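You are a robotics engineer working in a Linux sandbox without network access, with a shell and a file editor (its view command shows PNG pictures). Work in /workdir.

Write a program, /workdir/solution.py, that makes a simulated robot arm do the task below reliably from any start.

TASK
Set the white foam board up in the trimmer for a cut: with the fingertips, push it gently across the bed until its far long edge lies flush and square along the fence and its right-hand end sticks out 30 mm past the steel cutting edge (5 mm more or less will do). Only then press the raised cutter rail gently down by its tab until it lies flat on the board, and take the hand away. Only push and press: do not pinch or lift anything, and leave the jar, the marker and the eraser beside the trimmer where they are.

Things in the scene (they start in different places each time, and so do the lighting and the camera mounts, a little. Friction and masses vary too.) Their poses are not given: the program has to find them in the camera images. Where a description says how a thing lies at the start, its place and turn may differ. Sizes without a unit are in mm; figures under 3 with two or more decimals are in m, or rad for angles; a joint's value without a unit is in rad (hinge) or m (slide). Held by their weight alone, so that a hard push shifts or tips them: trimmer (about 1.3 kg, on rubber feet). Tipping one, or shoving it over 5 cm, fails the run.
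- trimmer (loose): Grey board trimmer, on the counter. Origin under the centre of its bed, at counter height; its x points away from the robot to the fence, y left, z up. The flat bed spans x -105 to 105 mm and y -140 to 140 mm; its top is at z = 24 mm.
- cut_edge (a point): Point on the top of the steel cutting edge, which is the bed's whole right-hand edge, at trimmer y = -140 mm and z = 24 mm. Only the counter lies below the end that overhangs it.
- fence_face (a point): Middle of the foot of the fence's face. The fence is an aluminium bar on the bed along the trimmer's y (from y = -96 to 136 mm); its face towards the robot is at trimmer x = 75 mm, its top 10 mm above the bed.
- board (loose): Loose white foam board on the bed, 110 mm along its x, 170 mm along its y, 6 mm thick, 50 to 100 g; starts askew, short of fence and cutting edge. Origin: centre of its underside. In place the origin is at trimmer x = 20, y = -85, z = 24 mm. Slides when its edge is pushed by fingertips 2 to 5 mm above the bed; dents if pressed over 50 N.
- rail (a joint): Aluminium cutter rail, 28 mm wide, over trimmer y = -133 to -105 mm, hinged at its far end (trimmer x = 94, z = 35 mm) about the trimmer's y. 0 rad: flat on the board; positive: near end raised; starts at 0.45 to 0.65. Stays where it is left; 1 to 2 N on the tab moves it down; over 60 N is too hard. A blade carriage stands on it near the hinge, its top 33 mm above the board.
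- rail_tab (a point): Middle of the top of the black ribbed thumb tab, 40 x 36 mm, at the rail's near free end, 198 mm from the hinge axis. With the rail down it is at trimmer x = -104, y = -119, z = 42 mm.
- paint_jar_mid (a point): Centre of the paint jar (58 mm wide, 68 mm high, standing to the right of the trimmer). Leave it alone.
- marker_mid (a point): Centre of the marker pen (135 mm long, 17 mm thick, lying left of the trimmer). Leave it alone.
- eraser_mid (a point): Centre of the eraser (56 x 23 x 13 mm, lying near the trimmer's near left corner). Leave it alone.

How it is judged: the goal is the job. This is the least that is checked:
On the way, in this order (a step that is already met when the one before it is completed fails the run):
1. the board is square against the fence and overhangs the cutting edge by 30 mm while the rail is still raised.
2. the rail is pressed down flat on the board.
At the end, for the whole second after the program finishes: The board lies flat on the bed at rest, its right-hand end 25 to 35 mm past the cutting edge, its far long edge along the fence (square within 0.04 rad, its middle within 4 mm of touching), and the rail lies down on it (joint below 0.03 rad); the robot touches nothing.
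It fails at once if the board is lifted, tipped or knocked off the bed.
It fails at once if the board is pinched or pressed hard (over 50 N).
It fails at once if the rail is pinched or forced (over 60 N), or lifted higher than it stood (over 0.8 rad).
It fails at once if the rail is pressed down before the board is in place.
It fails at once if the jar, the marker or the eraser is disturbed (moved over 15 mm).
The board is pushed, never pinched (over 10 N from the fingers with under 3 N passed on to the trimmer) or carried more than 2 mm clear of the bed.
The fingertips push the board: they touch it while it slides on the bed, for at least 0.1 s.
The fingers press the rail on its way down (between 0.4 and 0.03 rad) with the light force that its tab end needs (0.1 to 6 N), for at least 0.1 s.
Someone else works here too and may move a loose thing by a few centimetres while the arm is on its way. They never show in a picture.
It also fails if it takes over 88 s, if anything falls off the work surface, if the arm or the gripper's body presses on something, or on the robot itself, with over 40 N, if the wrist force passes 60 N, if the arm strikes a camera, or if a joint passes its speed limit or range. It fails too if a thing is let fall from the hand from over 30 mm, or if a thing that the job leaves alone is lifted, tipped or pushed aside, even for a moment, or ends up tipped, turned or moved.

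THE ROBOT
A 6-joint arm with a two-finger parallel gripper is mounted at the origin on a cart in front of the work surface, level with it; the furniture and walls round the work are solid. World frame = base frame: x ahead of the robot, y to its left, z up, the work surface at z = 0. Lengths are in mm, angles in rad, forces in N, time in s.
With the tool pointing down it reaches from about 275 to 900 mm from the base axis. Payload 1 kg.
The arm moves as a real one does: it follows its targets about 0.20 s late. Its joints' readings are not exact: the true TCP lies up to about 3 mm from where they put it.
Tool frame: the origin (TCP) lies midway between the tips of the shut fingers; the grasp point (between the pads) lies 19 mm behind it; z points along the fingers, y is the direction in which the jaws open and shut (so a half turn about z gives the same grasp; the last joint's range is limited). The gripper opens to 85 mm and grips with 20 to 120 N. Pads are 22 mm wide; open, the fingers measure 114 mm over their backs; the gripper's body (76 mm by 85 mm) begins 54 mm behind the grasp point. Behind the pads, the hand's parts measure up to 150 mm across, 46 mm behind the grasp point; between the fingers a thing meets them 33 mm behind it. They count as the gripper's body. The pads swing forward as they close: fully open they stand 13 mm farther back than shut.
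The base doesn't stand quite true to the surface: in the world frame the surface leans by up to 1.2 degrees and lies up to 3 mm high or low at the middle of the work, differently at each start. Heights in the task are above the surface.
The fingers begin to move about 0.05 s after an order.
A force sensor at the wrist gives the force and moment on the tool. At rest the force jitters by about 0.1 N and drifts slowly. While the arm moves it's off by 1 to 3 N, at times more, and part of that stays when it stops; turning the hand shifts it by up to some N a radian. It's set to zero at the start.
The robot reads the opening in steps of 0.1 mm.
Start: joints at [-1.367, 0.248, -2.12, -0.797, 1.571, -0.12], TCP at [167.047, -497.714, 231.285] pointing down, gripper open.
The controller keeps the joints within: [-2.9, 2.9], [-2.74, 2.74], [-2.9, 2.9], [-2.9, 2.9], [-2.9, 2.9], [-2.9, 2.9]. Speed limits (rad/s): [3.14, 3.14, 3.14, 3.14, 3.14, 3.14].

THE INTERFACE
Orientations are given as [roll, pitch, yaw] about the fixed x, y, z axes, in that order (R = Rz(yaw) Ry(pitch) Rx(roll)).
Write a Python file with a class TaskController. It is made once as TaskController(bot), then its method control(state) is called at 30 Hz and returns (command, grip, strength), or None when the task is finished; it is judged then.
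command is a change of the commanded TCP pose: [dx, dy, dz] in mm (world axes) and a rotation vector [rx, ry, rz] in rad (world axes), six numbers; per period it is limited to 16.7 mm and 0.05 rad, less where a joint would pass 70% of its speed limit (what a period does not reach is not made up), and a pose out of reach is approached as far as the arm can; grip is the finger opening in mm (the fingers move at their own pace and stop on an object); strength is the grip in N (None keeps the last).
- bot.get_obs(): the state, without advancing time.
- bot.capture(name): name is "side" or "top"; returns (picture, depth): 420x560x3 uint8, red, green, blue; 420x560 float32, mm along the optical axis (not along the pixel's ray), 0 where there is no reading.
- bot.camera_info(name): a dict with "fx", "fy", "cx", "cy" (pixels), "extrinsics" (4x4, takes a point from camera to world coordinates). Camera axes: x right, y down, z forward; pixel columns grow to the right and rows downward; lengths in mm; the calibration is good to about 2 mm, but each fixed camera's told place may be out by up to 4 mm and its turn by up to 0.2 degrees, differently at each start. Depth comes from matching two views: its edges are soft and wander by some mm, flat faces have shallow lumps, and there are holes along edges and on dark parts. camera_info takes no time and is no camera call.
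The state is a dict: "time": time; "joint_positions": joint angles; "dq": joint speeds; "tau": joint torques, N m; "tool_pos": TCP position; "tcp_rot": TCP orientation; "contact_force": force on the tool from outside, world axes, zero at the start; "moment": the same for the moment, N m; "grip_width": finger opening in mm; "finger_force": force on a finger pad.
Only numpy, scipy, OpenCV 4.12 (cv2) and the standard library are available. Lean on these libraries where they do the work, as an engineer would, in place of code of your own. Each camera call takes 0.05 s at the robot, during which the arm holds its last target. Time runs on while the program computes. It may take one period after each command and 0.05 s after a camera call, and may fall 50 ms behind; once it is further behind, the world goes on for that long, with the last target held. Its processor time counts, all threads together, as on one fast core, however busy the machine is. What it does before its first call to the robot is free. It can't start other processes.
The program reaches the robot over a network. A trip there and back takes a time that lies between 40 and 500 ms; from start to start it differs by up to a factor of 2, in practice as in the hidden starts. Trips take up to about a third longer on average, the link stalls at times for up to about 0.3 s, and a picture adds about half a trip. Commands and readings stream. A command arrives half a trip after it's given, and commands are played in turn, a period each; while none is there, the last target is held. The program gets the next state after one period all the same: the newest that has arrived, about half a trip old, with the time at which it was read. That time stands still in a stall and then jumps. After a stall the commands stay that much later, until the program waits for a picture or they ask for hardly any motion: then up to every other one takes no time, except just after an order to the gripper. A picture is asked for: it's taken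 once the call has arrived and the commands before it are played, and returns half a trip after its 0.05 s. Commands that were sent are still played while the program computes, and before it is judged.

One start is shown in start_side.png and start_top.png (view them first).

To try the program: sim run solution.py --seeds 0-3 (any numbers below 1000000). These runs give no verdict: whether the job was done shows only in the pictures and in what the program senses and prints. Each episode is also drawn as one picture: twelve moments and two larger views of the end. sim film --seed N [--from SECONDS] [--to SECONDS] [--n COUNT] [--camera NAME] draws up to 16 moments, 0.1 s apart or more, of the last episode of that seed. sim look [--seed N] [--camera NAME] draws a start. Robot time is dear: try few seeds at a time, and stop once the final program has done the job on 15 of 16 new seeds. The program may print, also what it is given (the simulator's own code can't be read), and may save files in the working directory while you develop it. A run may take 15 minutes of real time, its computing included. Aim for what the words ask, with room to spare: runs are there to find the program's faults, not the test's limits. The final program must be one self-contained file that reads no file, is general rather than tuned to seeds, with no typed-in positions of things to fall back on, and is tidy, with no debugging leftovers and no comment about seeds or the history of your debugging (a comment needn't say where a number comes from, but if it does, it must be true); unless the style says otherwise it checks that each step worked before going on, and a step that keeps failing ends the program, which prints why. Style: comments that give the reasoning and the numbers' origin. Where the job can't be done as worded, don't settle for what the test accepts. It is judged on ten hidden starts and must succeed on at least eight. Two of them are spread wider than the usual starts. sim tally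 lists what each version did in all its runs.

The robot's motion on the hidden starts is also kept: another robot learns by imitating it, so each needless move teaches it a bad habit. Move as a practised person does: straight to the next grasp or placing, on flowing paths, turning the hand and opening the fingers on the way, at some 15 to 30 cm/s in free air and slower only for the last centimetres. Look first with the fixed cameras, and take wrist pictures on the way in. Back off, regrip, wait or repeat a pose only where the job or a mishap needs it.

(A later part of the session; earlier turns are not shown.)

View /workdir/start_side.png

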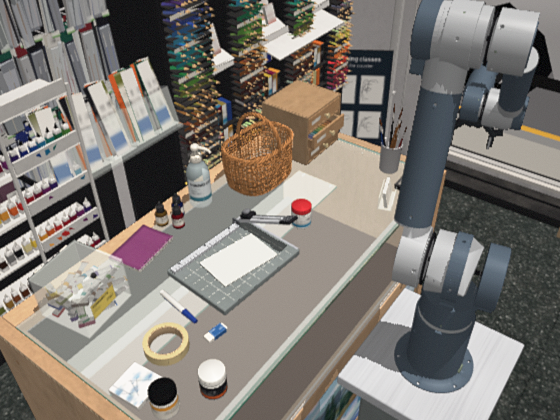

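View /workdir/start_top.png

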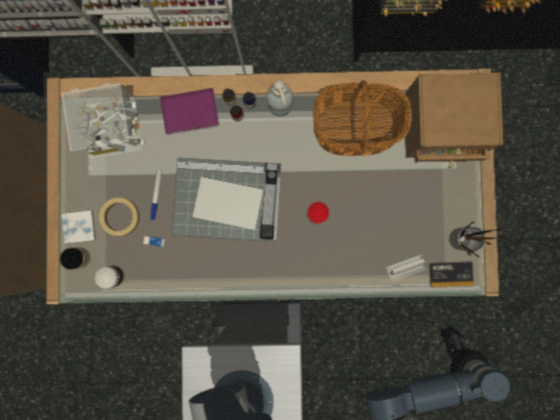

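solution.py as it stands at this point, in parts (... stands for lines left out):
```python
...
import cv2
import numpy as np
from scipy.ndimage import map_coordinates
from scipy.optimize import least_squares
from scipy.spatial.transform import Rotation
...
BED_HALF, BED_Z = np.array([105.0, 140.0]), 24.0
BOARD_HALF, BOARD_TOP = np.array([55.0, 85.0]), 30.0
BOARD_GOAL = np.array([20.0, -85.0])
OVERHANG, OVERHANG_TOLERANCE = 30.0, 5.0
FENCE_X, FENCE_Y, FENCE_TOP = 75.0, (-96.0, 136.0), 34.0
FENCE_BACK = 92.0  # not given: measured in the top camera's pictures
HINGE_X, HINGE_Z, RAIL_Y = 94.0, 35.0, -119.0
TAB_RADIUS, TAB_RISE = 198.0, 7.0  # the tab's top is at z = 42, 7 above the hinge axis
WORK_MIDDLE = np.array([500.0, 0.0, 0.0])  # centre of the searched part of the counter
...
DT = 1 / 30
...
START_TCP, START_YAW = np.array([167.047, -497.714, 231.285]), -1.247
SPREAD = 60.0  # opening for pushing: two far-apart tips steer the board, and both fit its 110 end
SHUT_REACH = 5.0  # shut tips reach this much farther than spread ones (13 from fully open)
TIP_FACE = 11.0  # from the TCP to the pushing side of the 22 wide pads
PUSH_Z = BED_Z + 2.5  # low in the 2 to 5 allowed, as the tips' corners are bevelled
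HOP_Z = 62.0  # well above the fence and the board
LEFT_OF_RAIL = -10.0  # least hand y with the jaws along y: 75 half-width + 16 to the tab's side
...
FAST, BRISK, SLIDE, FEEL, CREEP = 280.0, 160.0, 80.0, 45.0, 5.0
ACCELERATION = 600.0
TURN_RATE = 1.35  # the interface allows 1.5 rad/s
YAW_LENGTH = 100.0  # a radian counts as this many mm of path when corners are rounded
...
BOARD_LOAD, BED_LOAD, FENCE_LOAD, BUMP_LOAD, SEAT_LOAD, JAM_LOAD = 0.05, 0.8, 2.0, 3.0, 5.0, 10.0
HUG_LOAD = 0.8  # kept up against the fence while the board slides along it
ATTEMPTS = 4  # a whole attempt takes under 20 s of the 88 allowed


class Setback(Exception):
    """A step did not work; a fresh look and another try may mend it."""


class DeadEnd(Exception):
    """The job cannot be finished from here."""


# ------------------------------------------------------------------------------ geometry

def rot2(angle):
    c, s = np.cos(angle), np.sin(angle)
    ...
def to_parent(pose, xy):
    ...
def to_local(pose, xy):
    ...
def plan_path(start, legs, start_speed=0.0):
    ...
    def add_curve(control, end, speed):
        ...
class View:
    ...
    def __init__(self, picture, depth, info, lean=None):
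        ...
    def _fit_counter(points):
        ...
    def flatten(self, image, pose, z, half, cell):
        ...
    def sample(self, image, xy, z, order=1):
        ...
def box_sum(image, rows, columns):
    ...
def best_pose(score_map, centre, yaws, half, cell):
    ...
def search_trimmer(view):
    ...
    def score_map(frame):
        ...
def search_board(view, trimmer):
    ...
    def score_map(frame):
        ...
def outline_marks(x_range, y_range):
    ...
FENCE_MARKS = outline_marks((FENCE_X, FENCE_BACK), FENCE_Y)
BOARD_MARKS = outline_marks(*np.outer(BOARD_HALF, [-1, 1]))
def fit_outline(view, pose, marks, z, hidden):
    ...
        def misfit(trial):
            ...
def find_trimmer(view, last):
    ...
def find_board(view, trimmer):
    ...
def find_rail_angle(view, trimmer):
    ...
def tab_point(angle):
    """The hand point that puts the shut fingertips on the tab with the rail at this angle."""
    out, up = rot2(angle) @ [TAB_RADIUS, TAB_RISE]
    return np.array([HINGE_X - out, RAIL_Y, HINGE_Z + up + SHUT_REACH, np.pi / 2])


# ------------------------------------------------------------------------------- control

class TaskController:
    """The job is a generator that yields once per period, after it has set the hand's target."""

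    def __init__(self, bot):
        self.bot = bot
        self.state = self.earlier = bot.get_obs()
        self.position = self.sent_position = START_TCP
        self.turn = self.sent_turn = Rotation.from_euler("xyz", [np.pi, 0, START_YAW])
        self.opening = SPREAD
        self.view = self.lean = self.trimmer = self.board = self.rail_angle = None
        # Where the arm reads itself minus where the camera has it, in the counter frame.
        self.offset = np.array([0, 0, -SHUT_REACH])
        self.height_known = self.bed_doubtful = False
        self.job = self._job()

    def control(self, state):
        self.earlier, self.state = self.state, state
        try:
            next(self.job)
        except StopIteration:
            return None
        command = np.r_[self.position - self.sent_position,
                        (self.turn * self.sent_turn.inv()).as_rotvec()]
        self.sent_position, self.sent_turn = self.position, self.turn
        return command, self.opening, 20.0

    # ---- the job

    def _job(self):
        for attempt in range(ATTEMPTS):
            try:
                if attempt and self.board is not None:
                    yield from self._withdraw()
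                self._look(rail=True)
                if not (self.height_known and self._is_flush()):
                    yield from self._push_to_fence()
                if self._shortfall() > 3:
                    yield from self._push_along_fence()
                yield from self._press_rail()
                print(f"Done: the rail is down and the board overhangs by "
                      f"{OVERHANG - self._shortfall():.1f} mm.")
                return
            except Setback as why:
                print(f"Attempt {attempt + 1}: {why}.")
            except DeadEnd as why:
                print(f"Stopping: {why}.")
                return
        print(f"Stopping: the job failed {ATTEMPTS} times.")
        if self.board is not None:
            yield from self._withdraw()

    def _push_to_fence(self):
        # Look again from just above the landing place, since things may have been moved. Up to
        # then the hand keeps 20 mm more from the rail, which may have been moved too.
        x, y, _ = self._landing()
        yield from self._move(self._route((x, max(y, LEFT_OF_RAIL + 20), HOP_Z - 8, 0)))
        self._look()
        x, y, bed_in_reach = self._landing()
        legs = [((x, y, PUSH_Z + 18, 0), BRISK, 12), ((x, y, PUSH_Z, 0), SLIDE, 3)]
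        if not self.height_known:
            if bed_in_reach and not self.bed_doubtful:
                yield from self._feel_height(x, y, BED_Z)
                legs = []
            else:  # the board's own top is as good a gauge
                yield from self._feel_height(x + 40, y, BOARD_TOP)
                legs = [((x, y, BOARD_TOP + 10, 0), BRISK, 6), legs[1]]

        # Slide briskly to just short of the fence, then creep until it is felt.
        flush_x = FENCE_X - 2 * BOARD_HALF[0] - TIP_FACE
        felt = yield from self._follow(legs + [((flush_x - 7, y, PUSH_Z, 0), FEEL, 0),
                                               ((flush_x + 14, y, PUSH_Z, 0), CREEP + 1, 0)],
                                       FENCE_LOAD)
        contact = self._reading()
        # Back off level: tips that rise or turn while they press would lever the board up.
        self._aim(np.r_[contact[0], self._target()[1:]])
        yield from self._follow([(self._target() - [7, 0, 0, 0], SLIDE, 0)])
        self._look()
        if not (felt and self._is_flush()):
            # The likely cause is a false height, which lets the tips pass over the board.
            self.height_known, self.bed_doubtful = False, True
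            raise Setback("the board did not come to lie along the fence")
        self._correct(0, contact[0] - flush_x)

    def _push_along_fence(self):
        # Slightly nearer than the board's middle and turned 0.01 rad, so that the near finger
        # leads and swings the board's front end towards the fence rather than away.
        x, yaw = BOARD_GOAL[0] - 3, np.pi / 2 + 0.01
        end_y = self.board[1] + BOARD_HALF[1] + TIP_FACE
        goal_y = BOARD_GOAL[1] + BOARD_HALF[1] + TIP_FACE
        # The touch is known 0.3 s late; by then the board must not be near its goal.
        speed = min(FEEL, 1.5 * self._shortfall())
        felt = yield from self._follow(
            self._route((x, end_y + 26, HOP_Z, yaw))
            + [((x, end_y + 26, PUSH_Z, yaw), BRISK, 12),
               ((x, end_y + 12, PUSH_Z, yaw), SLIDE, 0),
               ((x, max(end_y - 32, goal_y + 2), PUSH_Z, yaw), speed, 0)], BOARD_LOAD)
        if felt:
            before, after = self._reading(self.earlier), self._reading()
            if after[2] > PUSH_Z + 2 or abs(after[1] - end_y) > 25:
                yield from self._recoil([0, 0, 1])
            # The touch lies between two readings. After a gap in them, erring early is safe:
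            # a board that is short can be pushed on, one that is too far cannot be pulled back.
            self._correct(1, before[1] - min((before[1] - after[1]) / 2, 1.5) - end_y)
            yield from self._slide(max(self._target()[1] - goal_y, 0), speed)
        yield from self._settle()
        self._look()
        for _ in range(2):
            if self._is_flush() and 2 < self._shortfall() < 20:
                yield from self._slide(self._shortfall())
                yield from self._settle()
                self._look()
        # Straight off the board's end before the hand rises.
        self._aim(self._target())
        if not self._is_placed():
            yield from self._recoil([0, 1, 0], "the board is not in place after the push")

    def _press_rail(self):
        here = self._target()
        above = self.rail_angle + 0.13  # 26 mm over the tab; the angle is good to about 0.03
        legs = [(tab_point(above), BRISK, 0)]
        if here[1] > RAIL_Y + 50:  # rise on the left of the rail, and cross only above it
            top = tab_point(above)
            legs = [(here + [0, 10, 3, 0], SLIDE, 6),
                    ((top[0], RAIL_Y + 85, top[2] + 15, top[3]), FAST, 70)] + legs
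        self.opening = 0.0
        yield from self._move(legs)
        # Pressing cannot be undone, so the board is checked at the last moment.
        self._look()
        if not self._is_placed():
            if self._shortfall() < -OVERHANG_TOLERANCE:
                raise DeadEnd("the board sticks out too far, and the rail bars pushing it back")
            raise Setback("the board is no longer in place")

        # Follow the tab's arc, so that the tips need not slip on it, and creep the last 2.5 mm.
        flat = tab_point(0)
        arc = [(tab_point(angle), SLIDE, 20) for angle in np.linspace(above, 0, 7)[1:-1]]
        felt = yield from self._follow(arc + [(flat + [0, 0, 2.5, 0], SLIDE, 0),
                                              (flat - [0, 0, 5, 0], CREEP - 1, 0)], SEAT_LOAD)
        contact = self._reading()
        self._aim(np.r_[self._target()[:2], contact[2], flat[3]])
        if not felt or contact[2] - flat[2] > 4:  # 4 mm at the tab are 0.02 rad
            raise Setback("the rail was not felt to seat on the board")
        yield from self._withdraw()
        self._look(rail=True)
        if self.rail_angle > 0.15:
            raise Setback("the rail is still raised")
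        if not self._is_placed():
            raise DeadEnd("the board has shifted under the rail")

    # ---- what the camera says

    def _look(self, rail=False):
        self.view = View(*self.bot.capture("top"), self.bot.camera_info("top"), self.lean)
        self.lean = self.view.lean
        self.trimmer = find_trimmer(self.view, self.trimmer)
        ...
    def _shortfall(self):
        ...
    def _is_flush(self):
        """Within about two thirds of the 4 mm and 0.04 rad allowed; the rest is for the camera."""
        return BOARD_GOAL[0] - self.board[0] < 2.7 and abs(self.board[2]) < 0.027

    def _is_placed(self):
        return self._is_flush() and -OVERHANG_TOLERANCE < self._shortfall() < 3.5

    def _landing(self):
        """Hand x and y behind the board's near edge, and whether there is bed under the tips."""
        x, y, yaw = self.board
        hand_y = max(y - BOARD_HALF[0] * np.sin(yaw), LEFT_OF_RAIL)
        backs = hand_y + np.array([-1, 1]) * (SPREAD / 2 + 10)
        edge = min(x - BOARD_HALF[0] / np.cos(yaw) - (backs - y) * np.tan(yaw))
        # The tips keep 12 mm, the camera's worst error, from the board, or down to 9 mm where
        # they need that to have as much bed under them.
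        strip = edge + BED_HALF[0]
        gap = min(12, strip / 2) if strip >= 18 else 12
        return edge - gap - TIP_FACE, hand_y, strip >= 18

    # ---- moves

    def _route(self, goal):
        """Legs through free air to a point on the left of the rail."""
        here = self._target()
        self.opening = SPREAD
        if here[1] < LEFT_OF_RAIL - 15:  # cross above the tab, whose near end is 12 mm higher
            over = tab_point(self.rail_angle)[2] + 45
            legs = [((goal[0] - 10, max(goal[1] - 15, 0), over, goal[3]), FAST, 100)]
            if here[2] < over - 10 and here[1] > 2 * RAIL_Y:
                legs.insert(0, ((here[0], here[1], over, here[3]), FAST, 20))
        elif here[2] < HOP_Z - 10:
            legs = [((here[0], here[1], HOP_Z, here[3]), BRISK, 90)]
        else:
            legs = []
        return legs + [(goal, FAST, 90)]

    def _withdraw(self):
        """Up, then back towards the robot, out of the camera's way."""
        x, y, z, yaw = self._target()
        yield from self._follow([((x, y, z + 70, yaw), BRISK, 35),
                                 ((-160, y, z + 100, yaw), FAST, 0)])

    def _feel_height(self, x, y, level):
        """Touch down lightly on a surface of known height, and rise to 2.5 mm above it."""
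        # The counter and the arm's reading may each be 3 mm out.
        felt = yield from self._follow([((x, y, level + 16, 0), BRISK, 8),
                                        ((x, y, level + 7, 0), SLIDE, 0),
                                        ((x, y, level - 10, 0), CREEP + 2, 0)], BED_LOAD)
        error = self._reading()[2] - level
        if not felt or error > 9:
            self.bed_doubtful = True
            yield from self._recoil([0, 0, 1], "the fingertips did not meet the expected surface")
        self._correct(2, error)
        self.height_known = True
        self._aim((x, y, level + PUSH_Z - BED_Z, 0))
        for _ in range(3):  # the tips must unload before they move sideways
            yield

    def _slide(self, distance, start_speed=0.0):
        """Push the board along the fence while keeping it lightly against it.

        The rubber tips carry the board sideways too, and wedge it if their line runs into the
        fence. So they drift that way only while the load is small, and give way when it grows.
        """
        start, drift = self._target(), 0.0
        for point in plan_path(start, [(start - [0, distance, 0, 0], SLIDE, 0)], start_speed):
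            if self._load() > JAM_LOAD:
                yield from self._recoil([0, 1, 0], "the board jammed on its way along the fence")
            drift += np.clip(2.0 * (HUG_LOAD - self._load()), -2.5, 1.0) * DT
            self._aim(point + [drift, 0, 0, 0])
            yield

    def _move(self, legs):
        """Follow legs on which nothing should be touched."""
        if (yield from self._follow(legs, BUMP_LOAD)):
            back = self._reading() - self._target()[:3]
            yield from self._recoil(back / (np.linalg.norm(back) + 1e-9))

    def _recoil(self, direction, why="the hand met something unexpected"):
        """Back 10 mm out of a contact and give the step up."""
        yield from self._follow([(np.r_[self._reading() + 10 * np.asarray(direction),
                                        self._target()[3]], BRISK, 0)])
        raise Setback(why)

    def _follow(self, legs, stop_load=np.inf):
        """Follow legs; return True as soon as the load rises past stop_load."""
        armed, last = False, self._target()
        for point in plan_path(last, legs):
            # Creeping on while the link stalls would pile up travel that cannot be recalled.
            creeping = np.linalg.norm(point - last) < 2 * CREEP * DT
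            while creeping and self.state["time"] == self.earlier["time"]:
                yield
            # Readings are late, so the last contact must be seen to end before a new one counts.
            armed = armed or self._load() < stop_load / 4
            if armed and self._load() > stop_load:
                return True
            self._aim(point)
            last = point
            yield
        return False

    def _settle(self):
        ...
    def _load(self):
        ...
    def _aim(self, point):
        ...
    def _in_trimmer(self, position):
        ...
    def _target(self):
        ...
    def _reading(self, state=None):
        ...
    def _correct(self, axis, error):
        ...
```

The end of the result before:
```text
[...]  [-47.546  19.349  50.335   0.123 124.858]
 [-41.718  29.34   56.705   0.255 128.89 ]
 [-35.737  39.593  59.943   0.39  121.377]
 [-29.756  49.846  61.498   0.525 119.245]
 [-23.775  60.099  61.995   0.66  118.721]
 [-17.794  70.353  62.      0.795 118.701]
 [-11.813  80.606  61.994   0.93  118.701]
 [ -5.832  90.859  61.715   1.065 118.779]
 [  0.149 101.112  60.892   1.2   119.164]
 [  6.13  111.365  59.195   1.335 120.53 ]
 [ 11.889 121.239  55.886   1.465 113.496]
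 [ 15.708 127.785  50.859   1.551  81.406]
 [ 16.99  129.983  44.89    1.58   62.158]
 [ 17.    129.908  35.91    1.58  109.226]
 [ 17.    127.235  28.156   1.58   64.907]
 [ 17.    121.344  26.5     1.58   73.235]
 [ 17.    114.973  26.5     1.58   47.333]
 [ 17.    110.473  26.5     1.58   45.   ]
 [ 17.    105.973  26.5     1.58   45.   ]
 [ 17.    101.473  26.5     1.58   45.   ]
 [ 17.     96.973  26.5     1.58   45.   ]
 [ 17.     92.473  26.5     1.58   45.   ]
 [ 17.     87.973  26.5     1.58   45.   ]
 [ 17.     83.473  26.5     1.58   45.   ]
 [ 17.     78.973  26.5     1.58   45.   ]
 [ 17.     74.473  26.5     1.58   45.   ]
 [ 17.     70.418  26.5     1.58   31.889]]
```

```bash
cd /workdir; cat > ed.py <<'E'
s=open('solution.py').read()
a=s.index("    # ---- the job\n"); b=s.index("    # ---- what the camera says")
s=s[:a]+'''    # ---- the job

    def _job(self):
        for attempt in range(1, ATTEMPTS + 1):
            try:
                self._look(rail=True)
                if not (self.height_known and self._is_flush()):
                    yield from self._push_to_fence()
                if self._shortfall() > 3:
                    yield from self._push_along_fence()
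                yield from self._press_rail()
                print(f"Done: the rail is down and the board overhangs by "
                      f"{OVERHANG - self._shortfall():.1f} mm.")
                return
            except Setback as why:
                print(f"Attempt {attempt} failed: {why}.")
                if self.rail_angle is not None:  # else nothing was found and the arm has not moved
                    yield from self._withdraw()
                if isinstance(why, DeadEnd):
                    break
        print("Stopping with the job not done.")

    def _push_to_fence(self):
        # Look again from just above the landing place, since things may have been moved. Up to
        # then the hand keeps 20 mm more from the rail, which may have been moved too.
        x, y, _ = self._landing()
        yield from self._move(self._route((x, max(y, LEFT_OF_RAIL + 20), HOP_Z - 8, 0)))
        self._look()
        x, y, bed_in_reach = self._landing()
        legs = [((x, y, PUSH_Z + 18, 0), BRISK, 12), ((x, y, PUSH_Z, 0), SLIDE, 3)]
        if not self.height_known:
            if bed_in_reach and not self.bed_doubtful:
                yield from self._feel_height(x, y, BED_Z)
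                legs = []
            else:  # the board's own top is as good a gauge
                yield from self._feel_height(x + 40, y, BOARD_TOP)
                legs = [((x, y, BOARD_TOP + 10, 0), BRISK, 6), legs[1]]

        # Slide briskly to just short of the fence, then creep until it is felt.
        flush_x = FENCE_X - 2 * BOARD_HALF[0] - TIP_FACE
        felt = yield from self._follow(legs + [((flush_x - 7, y, PUSH_Z, 0), FEEL, 0),
                                               ((flush_x + 14, y, PUSH_Z, 0), CREEP + 1, 0)],
                                       FENCE_LOAD)
        error = self._reading()[0] - flush_x
        self._let_go([-1, 0, 0])
        if not felt or error < -14:
            # The likely cause is a false height, which lets the tips pass over the board.
            self.height_known, self.bed_doubtful = False, True
            raise Setback("the board was not felt to meet the fence")
        self._correct(0, error)

    def _push_along_fence(self):
        # Slightly nearer than the board's middle and turned 0.01 rad, so that the near finger
        # leads and swings the board's front end towards the fence rather than away.
        x, yaw = BOARD_GOAL[0] - 3, np.pi / 2 + 0.01
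        reach = BOARD_HALF[1] + TIP_FACE
        # From 38 mm beyond the board's end the hand hides little of it.
        yield from self._move(self._route((x, self.board[1] + reach + 38, HOP_Z - 8, yaw)))
        self._look()
        if not self._is_flush():
            raise Setback("the board does not lie along the fence")

        # Come down clear of the end and run in until it is felt. That is known 0.3 s late, and
        # by then the board must not be near its goal.
        end_y, goal_y = self.board[1] + reach, BOARD_GOAL[1] + reach
        speed = np.clip(1.5 * self._shortfall(), CREEP, FEEL)
        felt = yield from self._follow([((x, end_y + 24, PUSH_Z, yaw), BRISK, 12),
                                        ((x, end_y + 11, PUSH_Z, yaw), SLIDE, 0),
                                        ((x, max(end_y - 32, goal_y + 2), PUSH_Z, yaw), speed, 0)],
                                       BOARD_LOAD)
        if felt:
            before, after = self._reading(self.earlier), self._reading()
            if after[1] - end_y > 15:
                self._let_go([0, 0, 1])
                raise Setback("the fingertips came down on something")
            # The touch lies between two readings. After a gap in them, erring early is safe:
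            # a board that is short can be pushed on, one that is too far cannot be pulled back.
            self._correct(1, before[1] - min((before[1] - after[1]) / 2, 1.5) - end_y)
            yield from self._slide(max(self._target()[1] - goal_y, 0), speed)
        for nudges_left in (2, 1, 0):
            yield from self._settle()
            self._let_go([0, 1, 0])
            self._look()
            if not (nudges_left and self._is_flush() and 2 < self._shortfall() < 20):
                break
            yield from self._slide(self._shortfall())
        self._check_placed()

    def _press_rail(self):
        above = self.rail_angle + 0.13  # 26 mm over the tab; the angle is good to about 0.03
        top = tab_point(above)
        # Rise beside the rail, and cross only above it.
        legs, here = self._depart()
        beside = (top[0], RAIL_Y + 85) if here[1] > RAIL_Y + 85 else here[:2]
        self.opening = 0.0
        yield from self._move(legs + [((*beside, top[2] + 15, top[3]), FAST, 70), (top, BRISK, 0)])
        # Pressing cannot be undone, so the board is checked at the last moment.
        self._look()
        self._check_placed()

        # Follow the tab's arc, so that the tips need not slip on it, and creep the last 2.5 mm.
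        flat = tab_point(0)
        arc = [(tab_point(angle), SLIDE, 20) for angle in np.linspace(above, 0, 7)[1:-1]]
        felt = yield from self._follow(arc + [(flat + [0, 0, 2.5, 0], SLIDE, 0),
                                              (flat - [0, 0, 5, 0], CREEP - 1, 0)], SEAT_LOAD)
        error = self._reading()[2] - flat[2]
        self._let_go([0, 0, 1])
        if not felt or error > 4:  # 4 mm at the tab are 0.02 rad
            raise Setback("the rail was not felt to seat on the board")
        yield from self._withdraw()
        self._look(rail=True)
        if self.rail_angle > 0.15:
            raise Setback("the rail is still raised")
        if not self._is_placed():
            raise DeadEnd("the board has shifted under the rail")

'''+s[b:]
s=s.replace('''class DeadEnd(Exception):
    """The job cannot be finished from here."""''','''class DeadEnd(Setback):
    """A setback that pushing and pressing cannot mend."""''')
s=s.replace('''    def _landing(self):''','''    def _check_placed(self):
        if self._shortfall() <= -OVERHANG_TOLERANCE:
            raise DeadEnd("the board sticks out too far")
        if not self._is_placed():
            raise Setback("the board is not in place")

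    def _landing(self):''')
a=s.index("    def _route(self, goal):"); b=s.index("    def _feel_height")
s=s[:a]+'''    def _let_go(self, direction):
        """Take back the travel sent beyond a contact, and note the way out of it."""
        direction, target = np.asarray(direction, float), self._target()
        target[:3] += direction * max((self._reading() - target[:3]) @ direction, 0)
        self._aim(target)
        self.way_out = direction

    def _depart(self):
        """The first legs of a move, and where they end: 8 mm straight out of the last contact.

        Tips that rise or turn while they still press on the board's edge would lever it up.
        """
        here, way_out, self.way_out = self._target(), self.way_out, None
        if way_out is None:
            return [], here
        here[:3] += 8 * way_out
        return [(here, SLIDE, 4)], here

    def _route(self, goal):
        """Legs through free air to a point on the left of the rail."""
        legs, here = self._depart()
        self.opening = SPREAD
        if here[1] < LEFT_OF_RAIL - 15:  # cross above the tab, whose near end is 12 mm higher
            over = tab_point(self.rail_angle)[2] + 45
            if here[2] < over - 25:
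                legs.append(((here[0], here[1], over, here[3]), FAST, 20))
            legs.append(((goal[0] - 10, max(goal[1] - 15, 0), over, goal[3]), FAST, 100))
        elif here[2] < HOP_Z - 15:
            legs.append(((here[0], here[1], HOP_Z + 6, here[3]), BRISK, 90))
        return legs + [(goal, FAST, 0)]

    def _withdraw(self):
        """Up, then back towards the robot, out of the camera's way."""
        legs, (x, y, z, yaw) = self._depart()
        z = max(z + 30, 125)
        yield from self._follow(legs + [((x, y, z, yaw), FAST, 45),
                                        ((-160, y, z + 20, yaw), FAST, 0)])

'''+s[b:]
s=s.replace('''            yield from self._recoil([0, 0, 1], "the fingertips did not meet the expected surface")''','''            self._let_go([0, 0, 1])
            raise Setback("the fingertips did not meet the expected surface")''')
s=s.replace('''                yield from self._recoil([0, 1, 0], "the board jammed on its way along the fence")''','''                self._let_go([0, 1, 0])
                raise Setback("the board jammed on its way along the fence")''')
a=s.index("            yield from self._recoil(back"); b=s.index("    def _follow(")
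s=s[:a]+'''            self._let_go(back / (np.linalg.norm(back) + 1e-9))
            raise Setback("the hand met something unexpected")

'''+s[b:]
s=s.replace('''        self.job = self._job()''','''        self.way_out = None
        self.job = self._job()''')
s=s.replace("self.view = self.lean = self.trimmer","self.lean = self.trimmer").replace("self.view","view")
open('solution.py','w').write(s)
E
python3 ed.py; cat solution.py hooks.txt > dev.py; sim run dev.py --seeds 0-3
```

```text
seed 0: ran (17.96 s, 0.44 s of it while the program computed)
  peaks (forces smoothed over 0.04 s; joint_speed as a share of its limit): {'wrist_N': 20.46, 'joint_speed': 0.37}
  printed:
    0.0 look [  7.649 -65.529  -0.197] [-4.335 28.764  0.073] rail 0.55
    3.1 look [  7.657 -65.528  -0.196] [-4.339 28.742  0.073] 
    4.3 corr z 5.3
    6.2 corr x -3.0
    8.1 look [  7.917 -66.302  -0.198] [18.567 25.247  0.008] 
    9.6 corr y -1.8
    11.3 look [  8.037 -65.825  -0.192] [ 18.221 -87.308  -0.005] 
    Attempt 1 failed: the hand met something unexpected.
    13.6 look [  7.942 -65.866  -0.193] [ 18.255 -97.723  -0.003] rail 0.56
    15.1 look [  7.959 -65.871  -0.193] [ 18.104 -97.663  -0.005] 
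    Attempt 2 failed: the board sticks out too far.
    Stopping with the job not done.
    id 25006
    4.3s 13.2N push_to_fence/feel_height; 6.2s 5.3N push_along_fence/move/follow; 11.8s 33.4N press_rail/move/follow; 12.0s 10.1N withdraw/follow; 12.2s 15.1N withdraw/follow
    seat z 124.56035799043997
seed 1: ran (32.81 s, 0.86 s of it while the program computed)
  peaks (forces smoothed over 0.04 s; joint_speed as a share of its limit): {'wrist_N': 28.0, 'joint_speed': 0.37}
  printed:
    0.0 look [ 53.566 -16.641   0.181] [-12.667   5.602  -0.032] rail 0.53
    3.3 look [ 53.598 -16.753   0.181] [-12.875   5.773  -0.034] 
    5.2 corr z 1.1
    7.1 corr x -3.2
    9.1 look [ 53.598 -16.078   0.18 ] [15.083  6.686 -0.003] 
    Attempt 1 failed: the board does not lie along the fence.
    10.9 look [ 53.694 -16.589   0.181] [15.115  7.164 -0.004] rail 0.52
    12.8 look [ 53.702 -16.604   0.181] [14.631  7.155  0.001] 
    16.4 corr x 5.5
    18.3 look [ 54.007 -16.079   0.183] [19.194  6.691 -0.003] 
    19.9 corr y -3.2
    21.4 look [ 54.156 -17.018   0.186] [ 18.569 -82.252  -0.   ] 
    22.1 look [ 54.122 -16.844   0.186] [ 18.747 -84.249  -0.002] 
    Attempt 2 failed: the hand met something unexpected.
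    24.5 look [ 56.374 -17.61    0.18 ] [ 18.574 -89.826   0.004] rail 0.51
    26.1 look [ 56.369 -17.588   0.18 ] [ 19.116 -89.919   0.012] 
    30.1 look [ 56.341 -17.397   0.181] [ 18.674 -90.035   0.005] rail -0.03
    Attempt 3 failed: the board has shifted under the rail.
    Stopping with the job not done.
    id 46960
    5.2s 15.2N push_to_fence/feel_height; 7.1s 4.0N push_to_fence/follow; 16.4s 7.7N push_along_fence/move/follow; 20.6s 3.8N push_along_fence/slide; 22.7s 23.4N withdraw/follow; 27.0s 16.1N press_rail/follow
    seat z 0.4361862255110225
seed 2: ran (19.29 s, 0.48 s of it while the program computed)
  peaks (forces smoothed over 0.04 s; joint_speed as a share of its limit): {'wrist_N': 29.03, 'joint_speed': 0.38}
  printed:
    0.0 look [ 35.453 -11.343  -0.164] [-18.993  20.935  -0.096] rail 0.47
    3.3 look [ 35.496 -11.171  -0.164] [-19.107  20.699  -0.095] 
    5.0 corr z 2.6
    7.2 corr x -3.4
    9.2 look [ 35.603 -11.133  -0.165] [18.809 24.658  0.002] 
    10.7 corr y -1.9
    12.4 look [ 35.645 -11.427  -0.162] [ 19.437 -85.888   0.008] 
    Attempt 1 failed: the hand met something unexpected.
    14.8 look [ 36.142 -11.45   -0.161] [ 18.881 -94.253   0.001] rail 0.47
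    16.3 look [ 36.09  -11.569  -0.161] [ 19.273 -94.125   0.   ] 
    Attempt 2 failed: the board sticks out too far.
    Stopping with the job not done.
    id 28284
    5.0s 11.5N push_to_fence/feel_height; 7.2s 6.8N push_along_fence/move/follow; 13.0s 29.8N withdraw/follow; 13.2s 11.0N withdraw/follow; 13.3s 17.2N withdraw/follow
    seat z 111.26531630016609
seed 3: ran (19.7 s, 0.47 s of it while the program computed)
  peaks (forces smoothed over 0.04 s; joint_speed as a share of its limit): {'wrist_N': 27.27, 'joint_speed': 0.4}
  printed:
    0.0 look [-11.989  24.367   0.03 ] [-16.742   4.524  -0.106] rail 0.58
    3.2 look [-11.975  24.364   0.03 ] [-16.988   4.509  -0.105] 
    5.2 corr z -0.5
    8.2 corr x 1.1
    10.1 look [-11.928  24.341   0.032] [19.512 10.503  0.005] 
    11.4 corr y 4.7
    12.9 look [-11.798  24.23    0.032] [ 19.45  -84.415  -0.004] 
    Attempt 1 failed: the hand met something unexpected.
    15.2 look [-11.246  23.987   0.035] [ 18.841 -95.113  -0.005] rail 0.57
    17.0 look [-11.258  24.033   0.034] [ 18.698 -95.152  -0.005] 
    Attempt 2 failed: the board sticks out too far.
    Stopping with the job not done.
    id 33199
    5.2s 11.6N push_to_fence/feel_height; 8.2s 6.3N push_to_fence/follow; 13.4s 33.9N withdraw/follow
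    seat z 126.27410501240718
seed 0 drawn, picture: /workdir/pics/film_23_0.png
seed 1 drawn, picture: /workdir/pics/film_23_1.png
seed 2 drawn, picture: /workdir/pics/film_23_2.png
seed 3 drawn, picture: /workdir/pics/film_23_3.png
4 run
```

```bash
cd /workdir; cat > l4.py <<'E'
import pickle,sys,numpy as np
np.set_printoptions(precision=2,suppress=True,linewidth=200)
log,pics=pickle.load(open('data/r_%s.pkl'%sys.argv[1],'rb'))
a,b=map(float,sys.argv[2:4]); k=int(sys.argv[4]) if len(sys.argv)>4 else 1
for i,(tag,c,m,st,l) in enumerate(log):
    if a<=st['time']<=b and i%k==0: print(i,'%.2f'%st['time'],tag[-18:],c,m,'F',st['contact_force'].round(1),'%.2f'%l)
E
python3 l4.py 46960 4.9 7.8; python3 l4.py 46960 19.3 22.6 2
```

```text
130 4.92 feel_height/follow [-92.2    7.64  24.35   0.  ] [-92.17   7.62  27.22] F [0.3 1.4 0. ] 0.00
131 4.98 feel_height/follow [-92.2    7.64  24.11   0.  ] [-92.15   7.67  26.73] F [0.2 1.1 0.2] 0.00
132 5.01 feel_height/follow [-92.2    7.64  23.88   0.  ] [-92.17   7.66  26.54] F [0.2 1.3 0.1] 0.00
133 5.04 feel_height/follow [-92.2    7.64  23.65   0.  ] [-92.15   7.67  26.31] F [0.2 1.3 0.2] 0.00
134 5.09 feel_height/follow [-92.2    7.64  23.41   0.  ] [-92.16   7.64  25.93] F [0.2 1.3 0.2] 0.00
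135 5.11 feel_height/follow [-92.2    7.64  23.18   0.  ] [-92.19   7.65  25.8 ] F [0.4 1.3 0.1] 0.00
136 5.14 feel_height/follow [-92.2    7.64  22.95   0.  ] [-92.16   7.66  25.56] F [0.4 1.2 0.2] 0.00
137 5.18 feel_height/follow [-92.2    7.64  22.71   0.  ] [-92.2    7.65  25.28] F [0.3 1.4 0.3] 0.00
138 5.22 _fence/feel_height [-92.2    7.64  26.5    0.  ] [-92.15   7.63  24.  ] F [-0.7  2.   2.3] 2.07
139 5.26 _fence/feel_height [-92.2    7.64  26.5    0.  ] [-92.15   7.62  23.95] F [-1.6  2.2  3.4] 3.26
140 5.28 _fence/feel_height [-92.2    7.64  26.5    0.  ] [-92.13   7.6   23.93] F [-2.5  2.4  5.4] 5.31
141 5.30 sh_to_fence/follow [-91.86   7.64  26.5    0.  ] [-92.12   7.61  23.92] F [-2.8  2.5  6.2] 5.94
142 5.33 sh_to_fence/follow [-90.86   7.64  26.5    0.  ] [-92.11   7.56  23.87] F [-4.  3.  8.] 7.81
143 5.38 sh_to_fence/follow [-89.39   7.64  26.5    0.  ] [-92.07   7.54  23.81] F [-5.7  3.2 11.3] 11.00
144 5.42 sh_to_fence/follow [-87.89   7.64  26.5    0.  ] [-92.04   7.54  23.83] F [-7.   3.4 13.6] 13.39
145 5.45 sh_to_fence/follow [-86.39   7.64  26.5    0.  ] [-92.03   7.53  23.8 ] F [-7.9  3.4 15.5] 15.24
146 5.47 sh_to_fence/follow [-84.89   7.64  26.5    0.  ] [-92.06   7.55  23.79] F [-7.8  3.4 14.5] 14.23
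147 5.52 sh_to_fence/follow [-83.39   7.64  26.5    0.  ] [-92.02   7.55  23.82] F [-7.   3.3 13.2] 12.91
148 5.55 sh_to_fence/follow [-81.89   7.64  26.5    0.  ] [-92.07   7.57  23.86] F [-4.8  2.9  7.1] 6.74
149 5.58 sh_to_fence/follow [-80.39   7.64  26.5    0.  ] [-92.12   7.59  23.94] F [-3.2  2.5  4.6] 4.38
150 5.62 sh_to_fence/follow [-78.89   7.64  26.5    0.  ] [-92.12   7.63  23.99] F [-2.5  2.2  2.7] 2.56
151 5.66 sh_to_fence/follow [-77.39   7.64  26.5    0.  ] [-91.44   7.4   24.07] F [ 0.   1.6 -0.2] 0.00
152 5.68 sh_to_fence/follow [-75.89   7.64  26.5    0.  ] [-90.65   7.06  24.29] F [ 0.4  1.4 -0.3] 0.00
153 5.72 sh_to_fence/follow [-74.39   7.64  26.5    0.  ] [-89.67   6.65  24.63] F [-0.1  1.4 -0.2] 0.00
154 5.75 sh_to_fence/follow [-72.89   7.64  26.5    0.  ] [-88.6    6.3   24.92] F [ 0.3  1.7 -0. ] 0.00
155 5.78 sh_to_fence/follow [-71.39   7.64  26.5    0.  ] [-87.48   6.07  25.15] F [ 0.3  1.1 -0.1] 0.00
156 5.82 sh_to_fence/follow [-69.89   7.64  26.5    0.  ] [-86.28   6.1   25.35] F [ 0.   1.2 -0.2] 0.00
157 5.86 sh_to_fence/follow [-68.39   7.64  26.5    0.  ] [-84.63   6.25  25.59] F [0.3 1.2 0. ] 0.00
158 5.89 sh_to_fence/follow [-66.89   7.64  26.5    0.  ] [-83.3    6.36  25.78] F [ 0.2  1.4 -0.2] 0.00
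159 5.91 sh_to_fence/follow [-65.39   7.64  26.5    0.  ] [-82.66   6.41  25.87] F [-0.   1.6 -0.1] 0.00
160 5.94 sh_to_fence/follow [-63.89   7.64  26.5    0.  ] [-81.46   6.55  25.96] F [ 0.1  1.4 -0. ] 0.00
161 5.97 sh_to_fence/follow [-62.39   7.64  26.5    0.  ] [-80.18   6.76  26.04] F [-0.3  1.3 -0.1] 0.00
162 6.01 sh_to_fence/follow [-60.89   7.64  26.5    0.  ] [-78.86   6.85  26.11] F [0.  1.3 0.1] 0.00
163 6.06 sh_to_fence/follow [-59.39   7.64  26.5    0.  ] [-76.78   7.06  26.2 ] F [0.3 1.1 0.3] 0.00
164 6.09 sh_to_fence/follow [-57.89   7.64  26.5    0.  ] [-75.45   7.17  26.18] F [0.1 1.6 0.2] 0.35
165 6.12 sh_to_fence/follow [-56.39   7.64  26.5    0.  ] [-73.99   7.24  26.22] F [ 0.2  1.3 -0.2] 0.06
166 6.16 sh_to_fence/follow [-54.89   7.64  26.5    0.  ] [-72.53   7.35  26.24] F [ 0.4  1.5 -0.3] 0.10
167 6.19 sh_to_fence/follow [-53.55   7.64  26.5    0.  ] [-71.02   7.42  26.28] F [ 0.1  1.6 -0.1] 0.11
168 6.22 sh_to_fence/follow [-52.87   7.64  26.5    0.  ] [-69.53   7.51  26.29] F [-0.   1.7  0.1] 0.23
169 6.26 sh_to_fence/follow [-52.61   7.64  26.5    0.  ] [-68.05   7.54  26.33] F [0.1 1.5 0.1] 0.15
170 6.29 sh_to_fence/follow [-52.41   7.64  26.5    0.  ] [-66.52   7.58  26.4 ] F [ 0.2  1.3 -0.2] 0.13
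171 6.32 sh_to_fence/follow [-52.21   7.64  26.5    0.  ] [-65.4    7.6   26.41] F [-0.1  1.3 -0.4] 0.12
172 6.35 sh_to_fence/follow [-52.01   7.64  26.5    0.  ] [-63.84   7.61  26.52] F [-0.1  1.3 -0.4] 0.12
173 6.38 sh_to_fence/follow [-51.81   7.64  26.5    0.  ] [-62.72   7.6   26.55] F [-0.2  1.5 -0.2] 0.12
174 6.41 sh_to_fence/follow [-51.61   7.64  26.5    0.  ] [-61.15   7.57  26.66] F [0.2 1.5 0.2] 0.12
175 6.45 sh_to_fence/follow [-51.41   7.64  26.5    0.  ] [-59.25   7.57  26.77] F [ 0.4  1.3 -0.4] 0.12
176 6.49 sh_to_fence/follow [-51.21   7.64  26.5    0.  ] [-57.42   7.57  26.94] F [ 0.4  1.2 -0.4] 0.11
177 6.53 sh_to_fence/follow [-51.01   7.64  26.5    0.  ] [-56.09   7.54  27.11] F [0.5 1.1 0.1] 0.11
178 6.56 sh_to_fence/follow [-50.81   7.64  26.5    0.  ] [-55.05   7.47  27.23] F [0.4 1.5 0.1] 0.10
179 6.59 sh_to_fence/follow [-50.61   7.64  26.5    0.  ] [-54.26   7.49  27.29] F [ 0.3  1.3 -0.1] 0.10
180 6.62 sh_to_fence/follow [-50.41   7.64  26.5    0.  ] [-53.67   7.51  27.29] F [ 0.4  1.4 -0.1] 0.10
181 6.65 sh_to_fence/follow [-50.21   7.64  26.5    0.  ] [-53.29   7.52  27.3 ] F [ 0.2  1.2 -0. ] 0.10
182 6.65 sh_to_fence/follow [-50.21   7.64  26.5    0.  ] [-53.29   7.52  27.3 ] F [ 0.2  1.2 -0. ] 0.10
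183 6.68 sh_to_fence/follow [-50.01   7.64  26.5    0.  ] [-52.85   7.53  27.31] F [ 0.   1.2 -0. ] 0.11
184 6.76 sh_to_fence/follow [-49.81   7.64  26.5    0.  ] [-52.     7.49  27.39] F [0.2 1.3 0.1] 0.11
185 6.78 sh_to_fence/follow [-49.61   7.64  26.5    0.  ] [-51.77   7.49  27.41] F [ 0.   1.4 -0. ] 0.11
186 6.82 sh_to_fence/follow [-49.41   7.64  26.5    0.  ] [-51.49   7.51  27.43] F [ 0.2  1.4 -0.2] 0.11
187 6.86 sh_to_fence/follow [-49.21   7.64  26.5    0.  ] [-51.15   7.48  27.46] F [ 0.2  1.6 -0. ] 0.11
188 6.89 sh_to_fence/follow [-49.01   7.64  26.5    0.  ] [-50.87   7.45  27.51] F [ 0.2  1.2 -0. ] 0.11
189 6.92 sh_to_fence/follow [-48.81   7.64  26.5    0.  ] [-50.59   7.5   27.53] F [0.  1.5 0.1] 0.11
190 6.95 sh_to_fence/follow [-48.61   7.64  26.5    0.  ] [-50.43   7.47  27.48] F [0.1 1.4 0.2] 0.20
191 6.98 sh_to_fence/follow [-48.41   7.64  26.5    0.  ] [-50.22   7.49  27.4 ] F [0.  1.3 0.6] 0.74
192 7.03 sh_to_fence/follow [-48.21   7.64  26.5    0.  ] [-49.98   7.48  27.33] F [-0.2  1.3  1.2] 1.09
193 7.05 sh_to_fence/follow [-48.01   7.64  26.5    0.  ] [-49.77   7.46  27.33] F [0.1 1.2 1.2] 1.23
194 7.08 sh_to_fence/follow [-47.81   7.64  26.5    0.  ] [-49.5    7.43  27.31] F [-0.2  1.3  1.9] 1.66
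195 7.11 sh_to_fence/follow [-47.61   7.64  26.5    0.  ] [-49.39   7.42  27.29] F [-0.3  1.5  2.1] 1.88
196 7.14 _fence/move/follow [-46.34   7.64  26.5    0.  ] [-46.     7.41  27.24] F [-0.3  1.3  2.4] 2.14
197 7.16 _fence/move/follow [-47.34   7.64  26.5    0.  ] [-45.93   7.41  27.21] F [-0.5  1.4  2.5] 2.32
198 7.19 _fence/move/follow [-49.     7.64  26.5    0.  ] [-45.67   7.4   27.25] F [-0.7  1.3  2.9] 2.65
199 7.23 _fence/move/follow [-51.08   7.64  26.59   0.  ] [-45.47   7.39  27.21] F [-0.6  1.1  3.2] 2.98
200 7.27 _fence/move/follow [-52.57   7.64  27.15   0.  ] [-45.29   7.39  27.17] F [-0.6  1.   3.6] 3.27
201 7.31 _fence/move/follow [-53.5    7.64  28.17   0.  ] [-45.04   7.38  27.15] F [-0.8  1.1  4.1] 3.59
202 7.33 _fence/move/follow [-53.96   7.64  29.78   0.  ] [-44.91   7.35  27.16] F [-0.9  1.1  4.3] 3.78
203 7.36 _fence/move/follow [-54.     7.64  32.1    0.  ] [-44.76   7.34  27.14] F [-1.1  1.1  4.5] 3.97
204 7.39 _fence/move/follow [-54.     7.64  35.09   0.  ] [-44.6    7.37  27.13] F [-0.7  1.   4.4] 3.89
205 7.42 _fence/move/follow [-54.     7.64  38.75   0.  ] [-44.65   7.39  27.13] F [-0.5  1.1  4.4] 3.56
206 7.48 _fence/move/follow [-54.     7.64  42.62   0.  ] [-44.61   7.38  27.17] F [-0.1  1.1  4.3] 3.42
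207 7.53 _fence/move/follow [-54.     7.64  45.85   0.  ] [-45.45   7.66  26.81] F [1.4 0.6 0.8] 0.04
208 7.56 _fence/move/follow [-53.97   7.68  48.45   0.  ] [-47.68   8.53  25.72] F [ 0.3  1.  -0.1] 0.00
209 7.59 _fence/move/follow [-53.77   8.07  50.74   0.01] [-50.03   9.48  24.77] F [-0.4  1.5 -0.9] 0.00
210 7.62 _fence/move/follow [-53.34   8.86  52.88   0.01] [-51.71  10.01  24.52] F [-0.3  1.7 -0.8] 0.00
211 7.66 _fence/move/follow [-52.66  10.13  54.92   0.03] [-52.98  10.06  24.92] F [-0.2  1.1 -0.8] 0.00
212 7.67 _fence/move/follow [-51.68  11.95  56.83   0.05] [-53.4    9.98  25.5 ] F [-0.   0.8 -1.3] 0.00
213 7.71 _fence/move/follow [-50.42  14.29  58.52   0.08] [-53.57   9.69  27.54] F [-0.1  1.2 -1.1] 0.00
214 7.74 _fence/move/follow [-48.9   17.13  59.95   0.11] [-52.98   9.21  30.64] F [0.1 1.  0.7] 0.00
215 7.78 _fence/move/follow [-47.13  20.42  61.13   0.15] [-52.53   8.78  33.92] F [0.5 1.  0.7] 0.00
518 19.30 along_fence/follow [ 17.   105.49  26.5    1.58] [ 15.86 128.46  30.95] F [-1.   1.7 -0.7] 0.00
520 19.39 along_fence/follow [ 17.   102.49  26.5    1.58] [ 16.38 122.32  28.2 ] F [-0.8  1.2 -0.3] 0.00
522 19.44 along_fence/follow [17.   99.49 26.5   1.58] [ 16.67 119.04  27.59] F [-0.9  1.5 -0. ] 0.00
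524 19.52 along_fence/follow [17.   96.49 26.5   1.58] [ 17.   114.76  27.21] F [-1.1  1.8  0. ] 0.00
526 19.59 along_fence/follow [17.   93.49 26.5   1.58] [ 17.08 110.89  26.99] F [-1.1  1.5 -0. ] 0.00
528 19.64 along_fence/follow [17.   90.49 26.5   1.58] [ 17.13 108.47  26.92] F [-1.5  1.4  0.3] 0.00
530 19.73 along_fence/follow [17.   87.49 26.5   1.58] [ 17.17 104.6   26.83] F [-1.3  1.7  0.1] 0.00
532 19.78 along_fence/follow [17.   84.49 26.5   1.58] [ 17.17 101.99  26.76] F [-0.7  1.2  0.2] 0.00
534 19.86 _along_fence/slide [17.02 84.31 26.5   1.58] [ 17.15 101.8   26.7 ] F [-1.2  1.8  0.1] 0.44
536 19.91 _along_fence/slide [17.09 79.16 26.5   1.58] [17.16 99.47 26.68] F [-1.1  1.9  0. ] 0.19
538 19.98 _along_fence/slide [17.16 73.83 26.5   1.58] [17.21 95.99 26.7 ] F [-1.6  1.9  0.1] 0.17
540 20.06 _along_fence/slide [17.22 68.5  26.5   1.58] [17.22 92.57 26.67] F [-1.8  2.1  0.2] 0.19
542 20.12 _along_fence/slide [17.29 63.16 26.5   1.58] [17.29 89.84 26.74] F [-1.7  2.3 -0. ] 0.20
544 20.17 _along_fence/slide [17.36 57.83 26.5   1.58] [17.36 87.28 26.79] F [-1.4  2.3  0.2] 0.20
546 20.24 _along_fence/slide [17.42 52.5  26.5   1.58] [17.68 82.45 26.99] F [-1.2  2.4  0.2] 0.18
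548 20.31 _along_fence/slide [17.49 47.16 26.5   1.58] [17.98 77.59 27.2 ] F [-1.3  1.8 -0.2] 0.18
550 20.38 _along_fence/slide [17.56 41.83 26.5   1.58] [18.11 72.9  27.24] F [-1.1  1.8  0.3] 0.26
552 20.45 _along_fence/slide [17.57 36.5  26.5   1.58] [18.   67.58 27.11] F [-0.8  2.4  0.1] 0.76
554 20.52 _along_fence/slide [17.56 31.16 26.5   1.58] [18.01 62.56 27.1 ] F [-1.2  2.2  1.3] 0.96
556 20.58 _along_fence/slide [17.51 25.83 26.5   1.58] [18.02 57.44 27.04] F [-1.6  1.7  1.4] 1.28
558 20.64 _along_fence/slide [17.41 20.5  26.5   1.58] [18.   52.9  26.98] F [-1.7  2.4  1.7] 1.62
560 20.72 _along_fence/slide [17.26 15.23 26.5   1.58] [18.02 47.   26.98] F [-1.4  2.2  2.4] 2.05
562 20.77 _along_fence/slide [17.09 11.82 26.5   1.58] [17.97 42.97 26.94] F [-1.5  1.9  2.2] 2.05
564 20.85 _along_fence/slide [16.93 11.   26.5   1.58] [17.98 36.36 26.88] F [-1.8  2.4  2.8] 2.69
566 20.92 along_fence/settle [16.93 11.   26.5   1.58] [17.96 31.09 26.89] F [-1.9  2.2  2.9] 2.89
568 20.98 along_fence/settle [16.93 11.   26.5   1.58] [17.93 26.33 26.88] F [-1.5  2.6  3.3] 2.87
570 21.06 along_fence/settle [16.93 11.   26.5   1.58] [17.76 19.89 26.88] F [-1.5  2.2  3.5] 3.02
572 21.12 along_fence/settle [16.93 11.   26.5   1.58] [17.66 16.4  26.88] F [-1.1  2.4  3.4] 3.05
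574 21.19 along_fence/settle [16.93 11.   26.5   1.58] [17.48 13.72 26.85] F [-1.2  2.5  3.6] 3.34
576 21.25 along_fence/settle [16.93 11.   26.5   1.58] [17.39 12.66 26.85] F [-1.1  2.5  3.8] 3.54
578 21.32 along_fence/settle [16.93 11.   26.5   1.58] [17.33 12.02 26.82] F [-1.3  2.7  4.3] 3.74
580 21.73 _along_fence/slide [16.94 11.36 26.5   1.58] [16.14 11.97 25.52] F [-0.9  1.7  0.6] 0.07
582 21.80 _along_fence/slide [17.01  9.96 26.5   1.58] [15.86 12.01 25.27] F [-1.1  1.9  0. ] 0.00
584 21.86 along_fence/settle [17.04  9.95 26.5   1.58] [15.95 11.96 25.37] F [-1.1  1.8  0.3] 0.02
586 21.93 along_fence/settle [17.04  9.95 26.5   1.58] [16.03 11.98 25.43] F [-1.   1.7  0.1] 0.00
588 21.99 along_fence/settle [17.04  9.95 26.5   1.58] [15.84 12.   25.26] F [-1.2  1.7 -0. ] 0.00
590 22.05 along_fence/settle [17.04  9.95 26.5   1.58] [16.13 11.82 25.49] F [-1.   1.9  0. ] 0.12
592 22.12 s_rail/move/follow [17.04 11.04 26.5   1.58] [16.27 10.7  25.61] F [-1.1  1.8 -0.2] 0.13
594 22.53 s_rail/move/follow [17.04 13.7  26.5   1.58] [16.56  9.95 25.8 ] F [-1.2  1.9  0. ] 0.15
```

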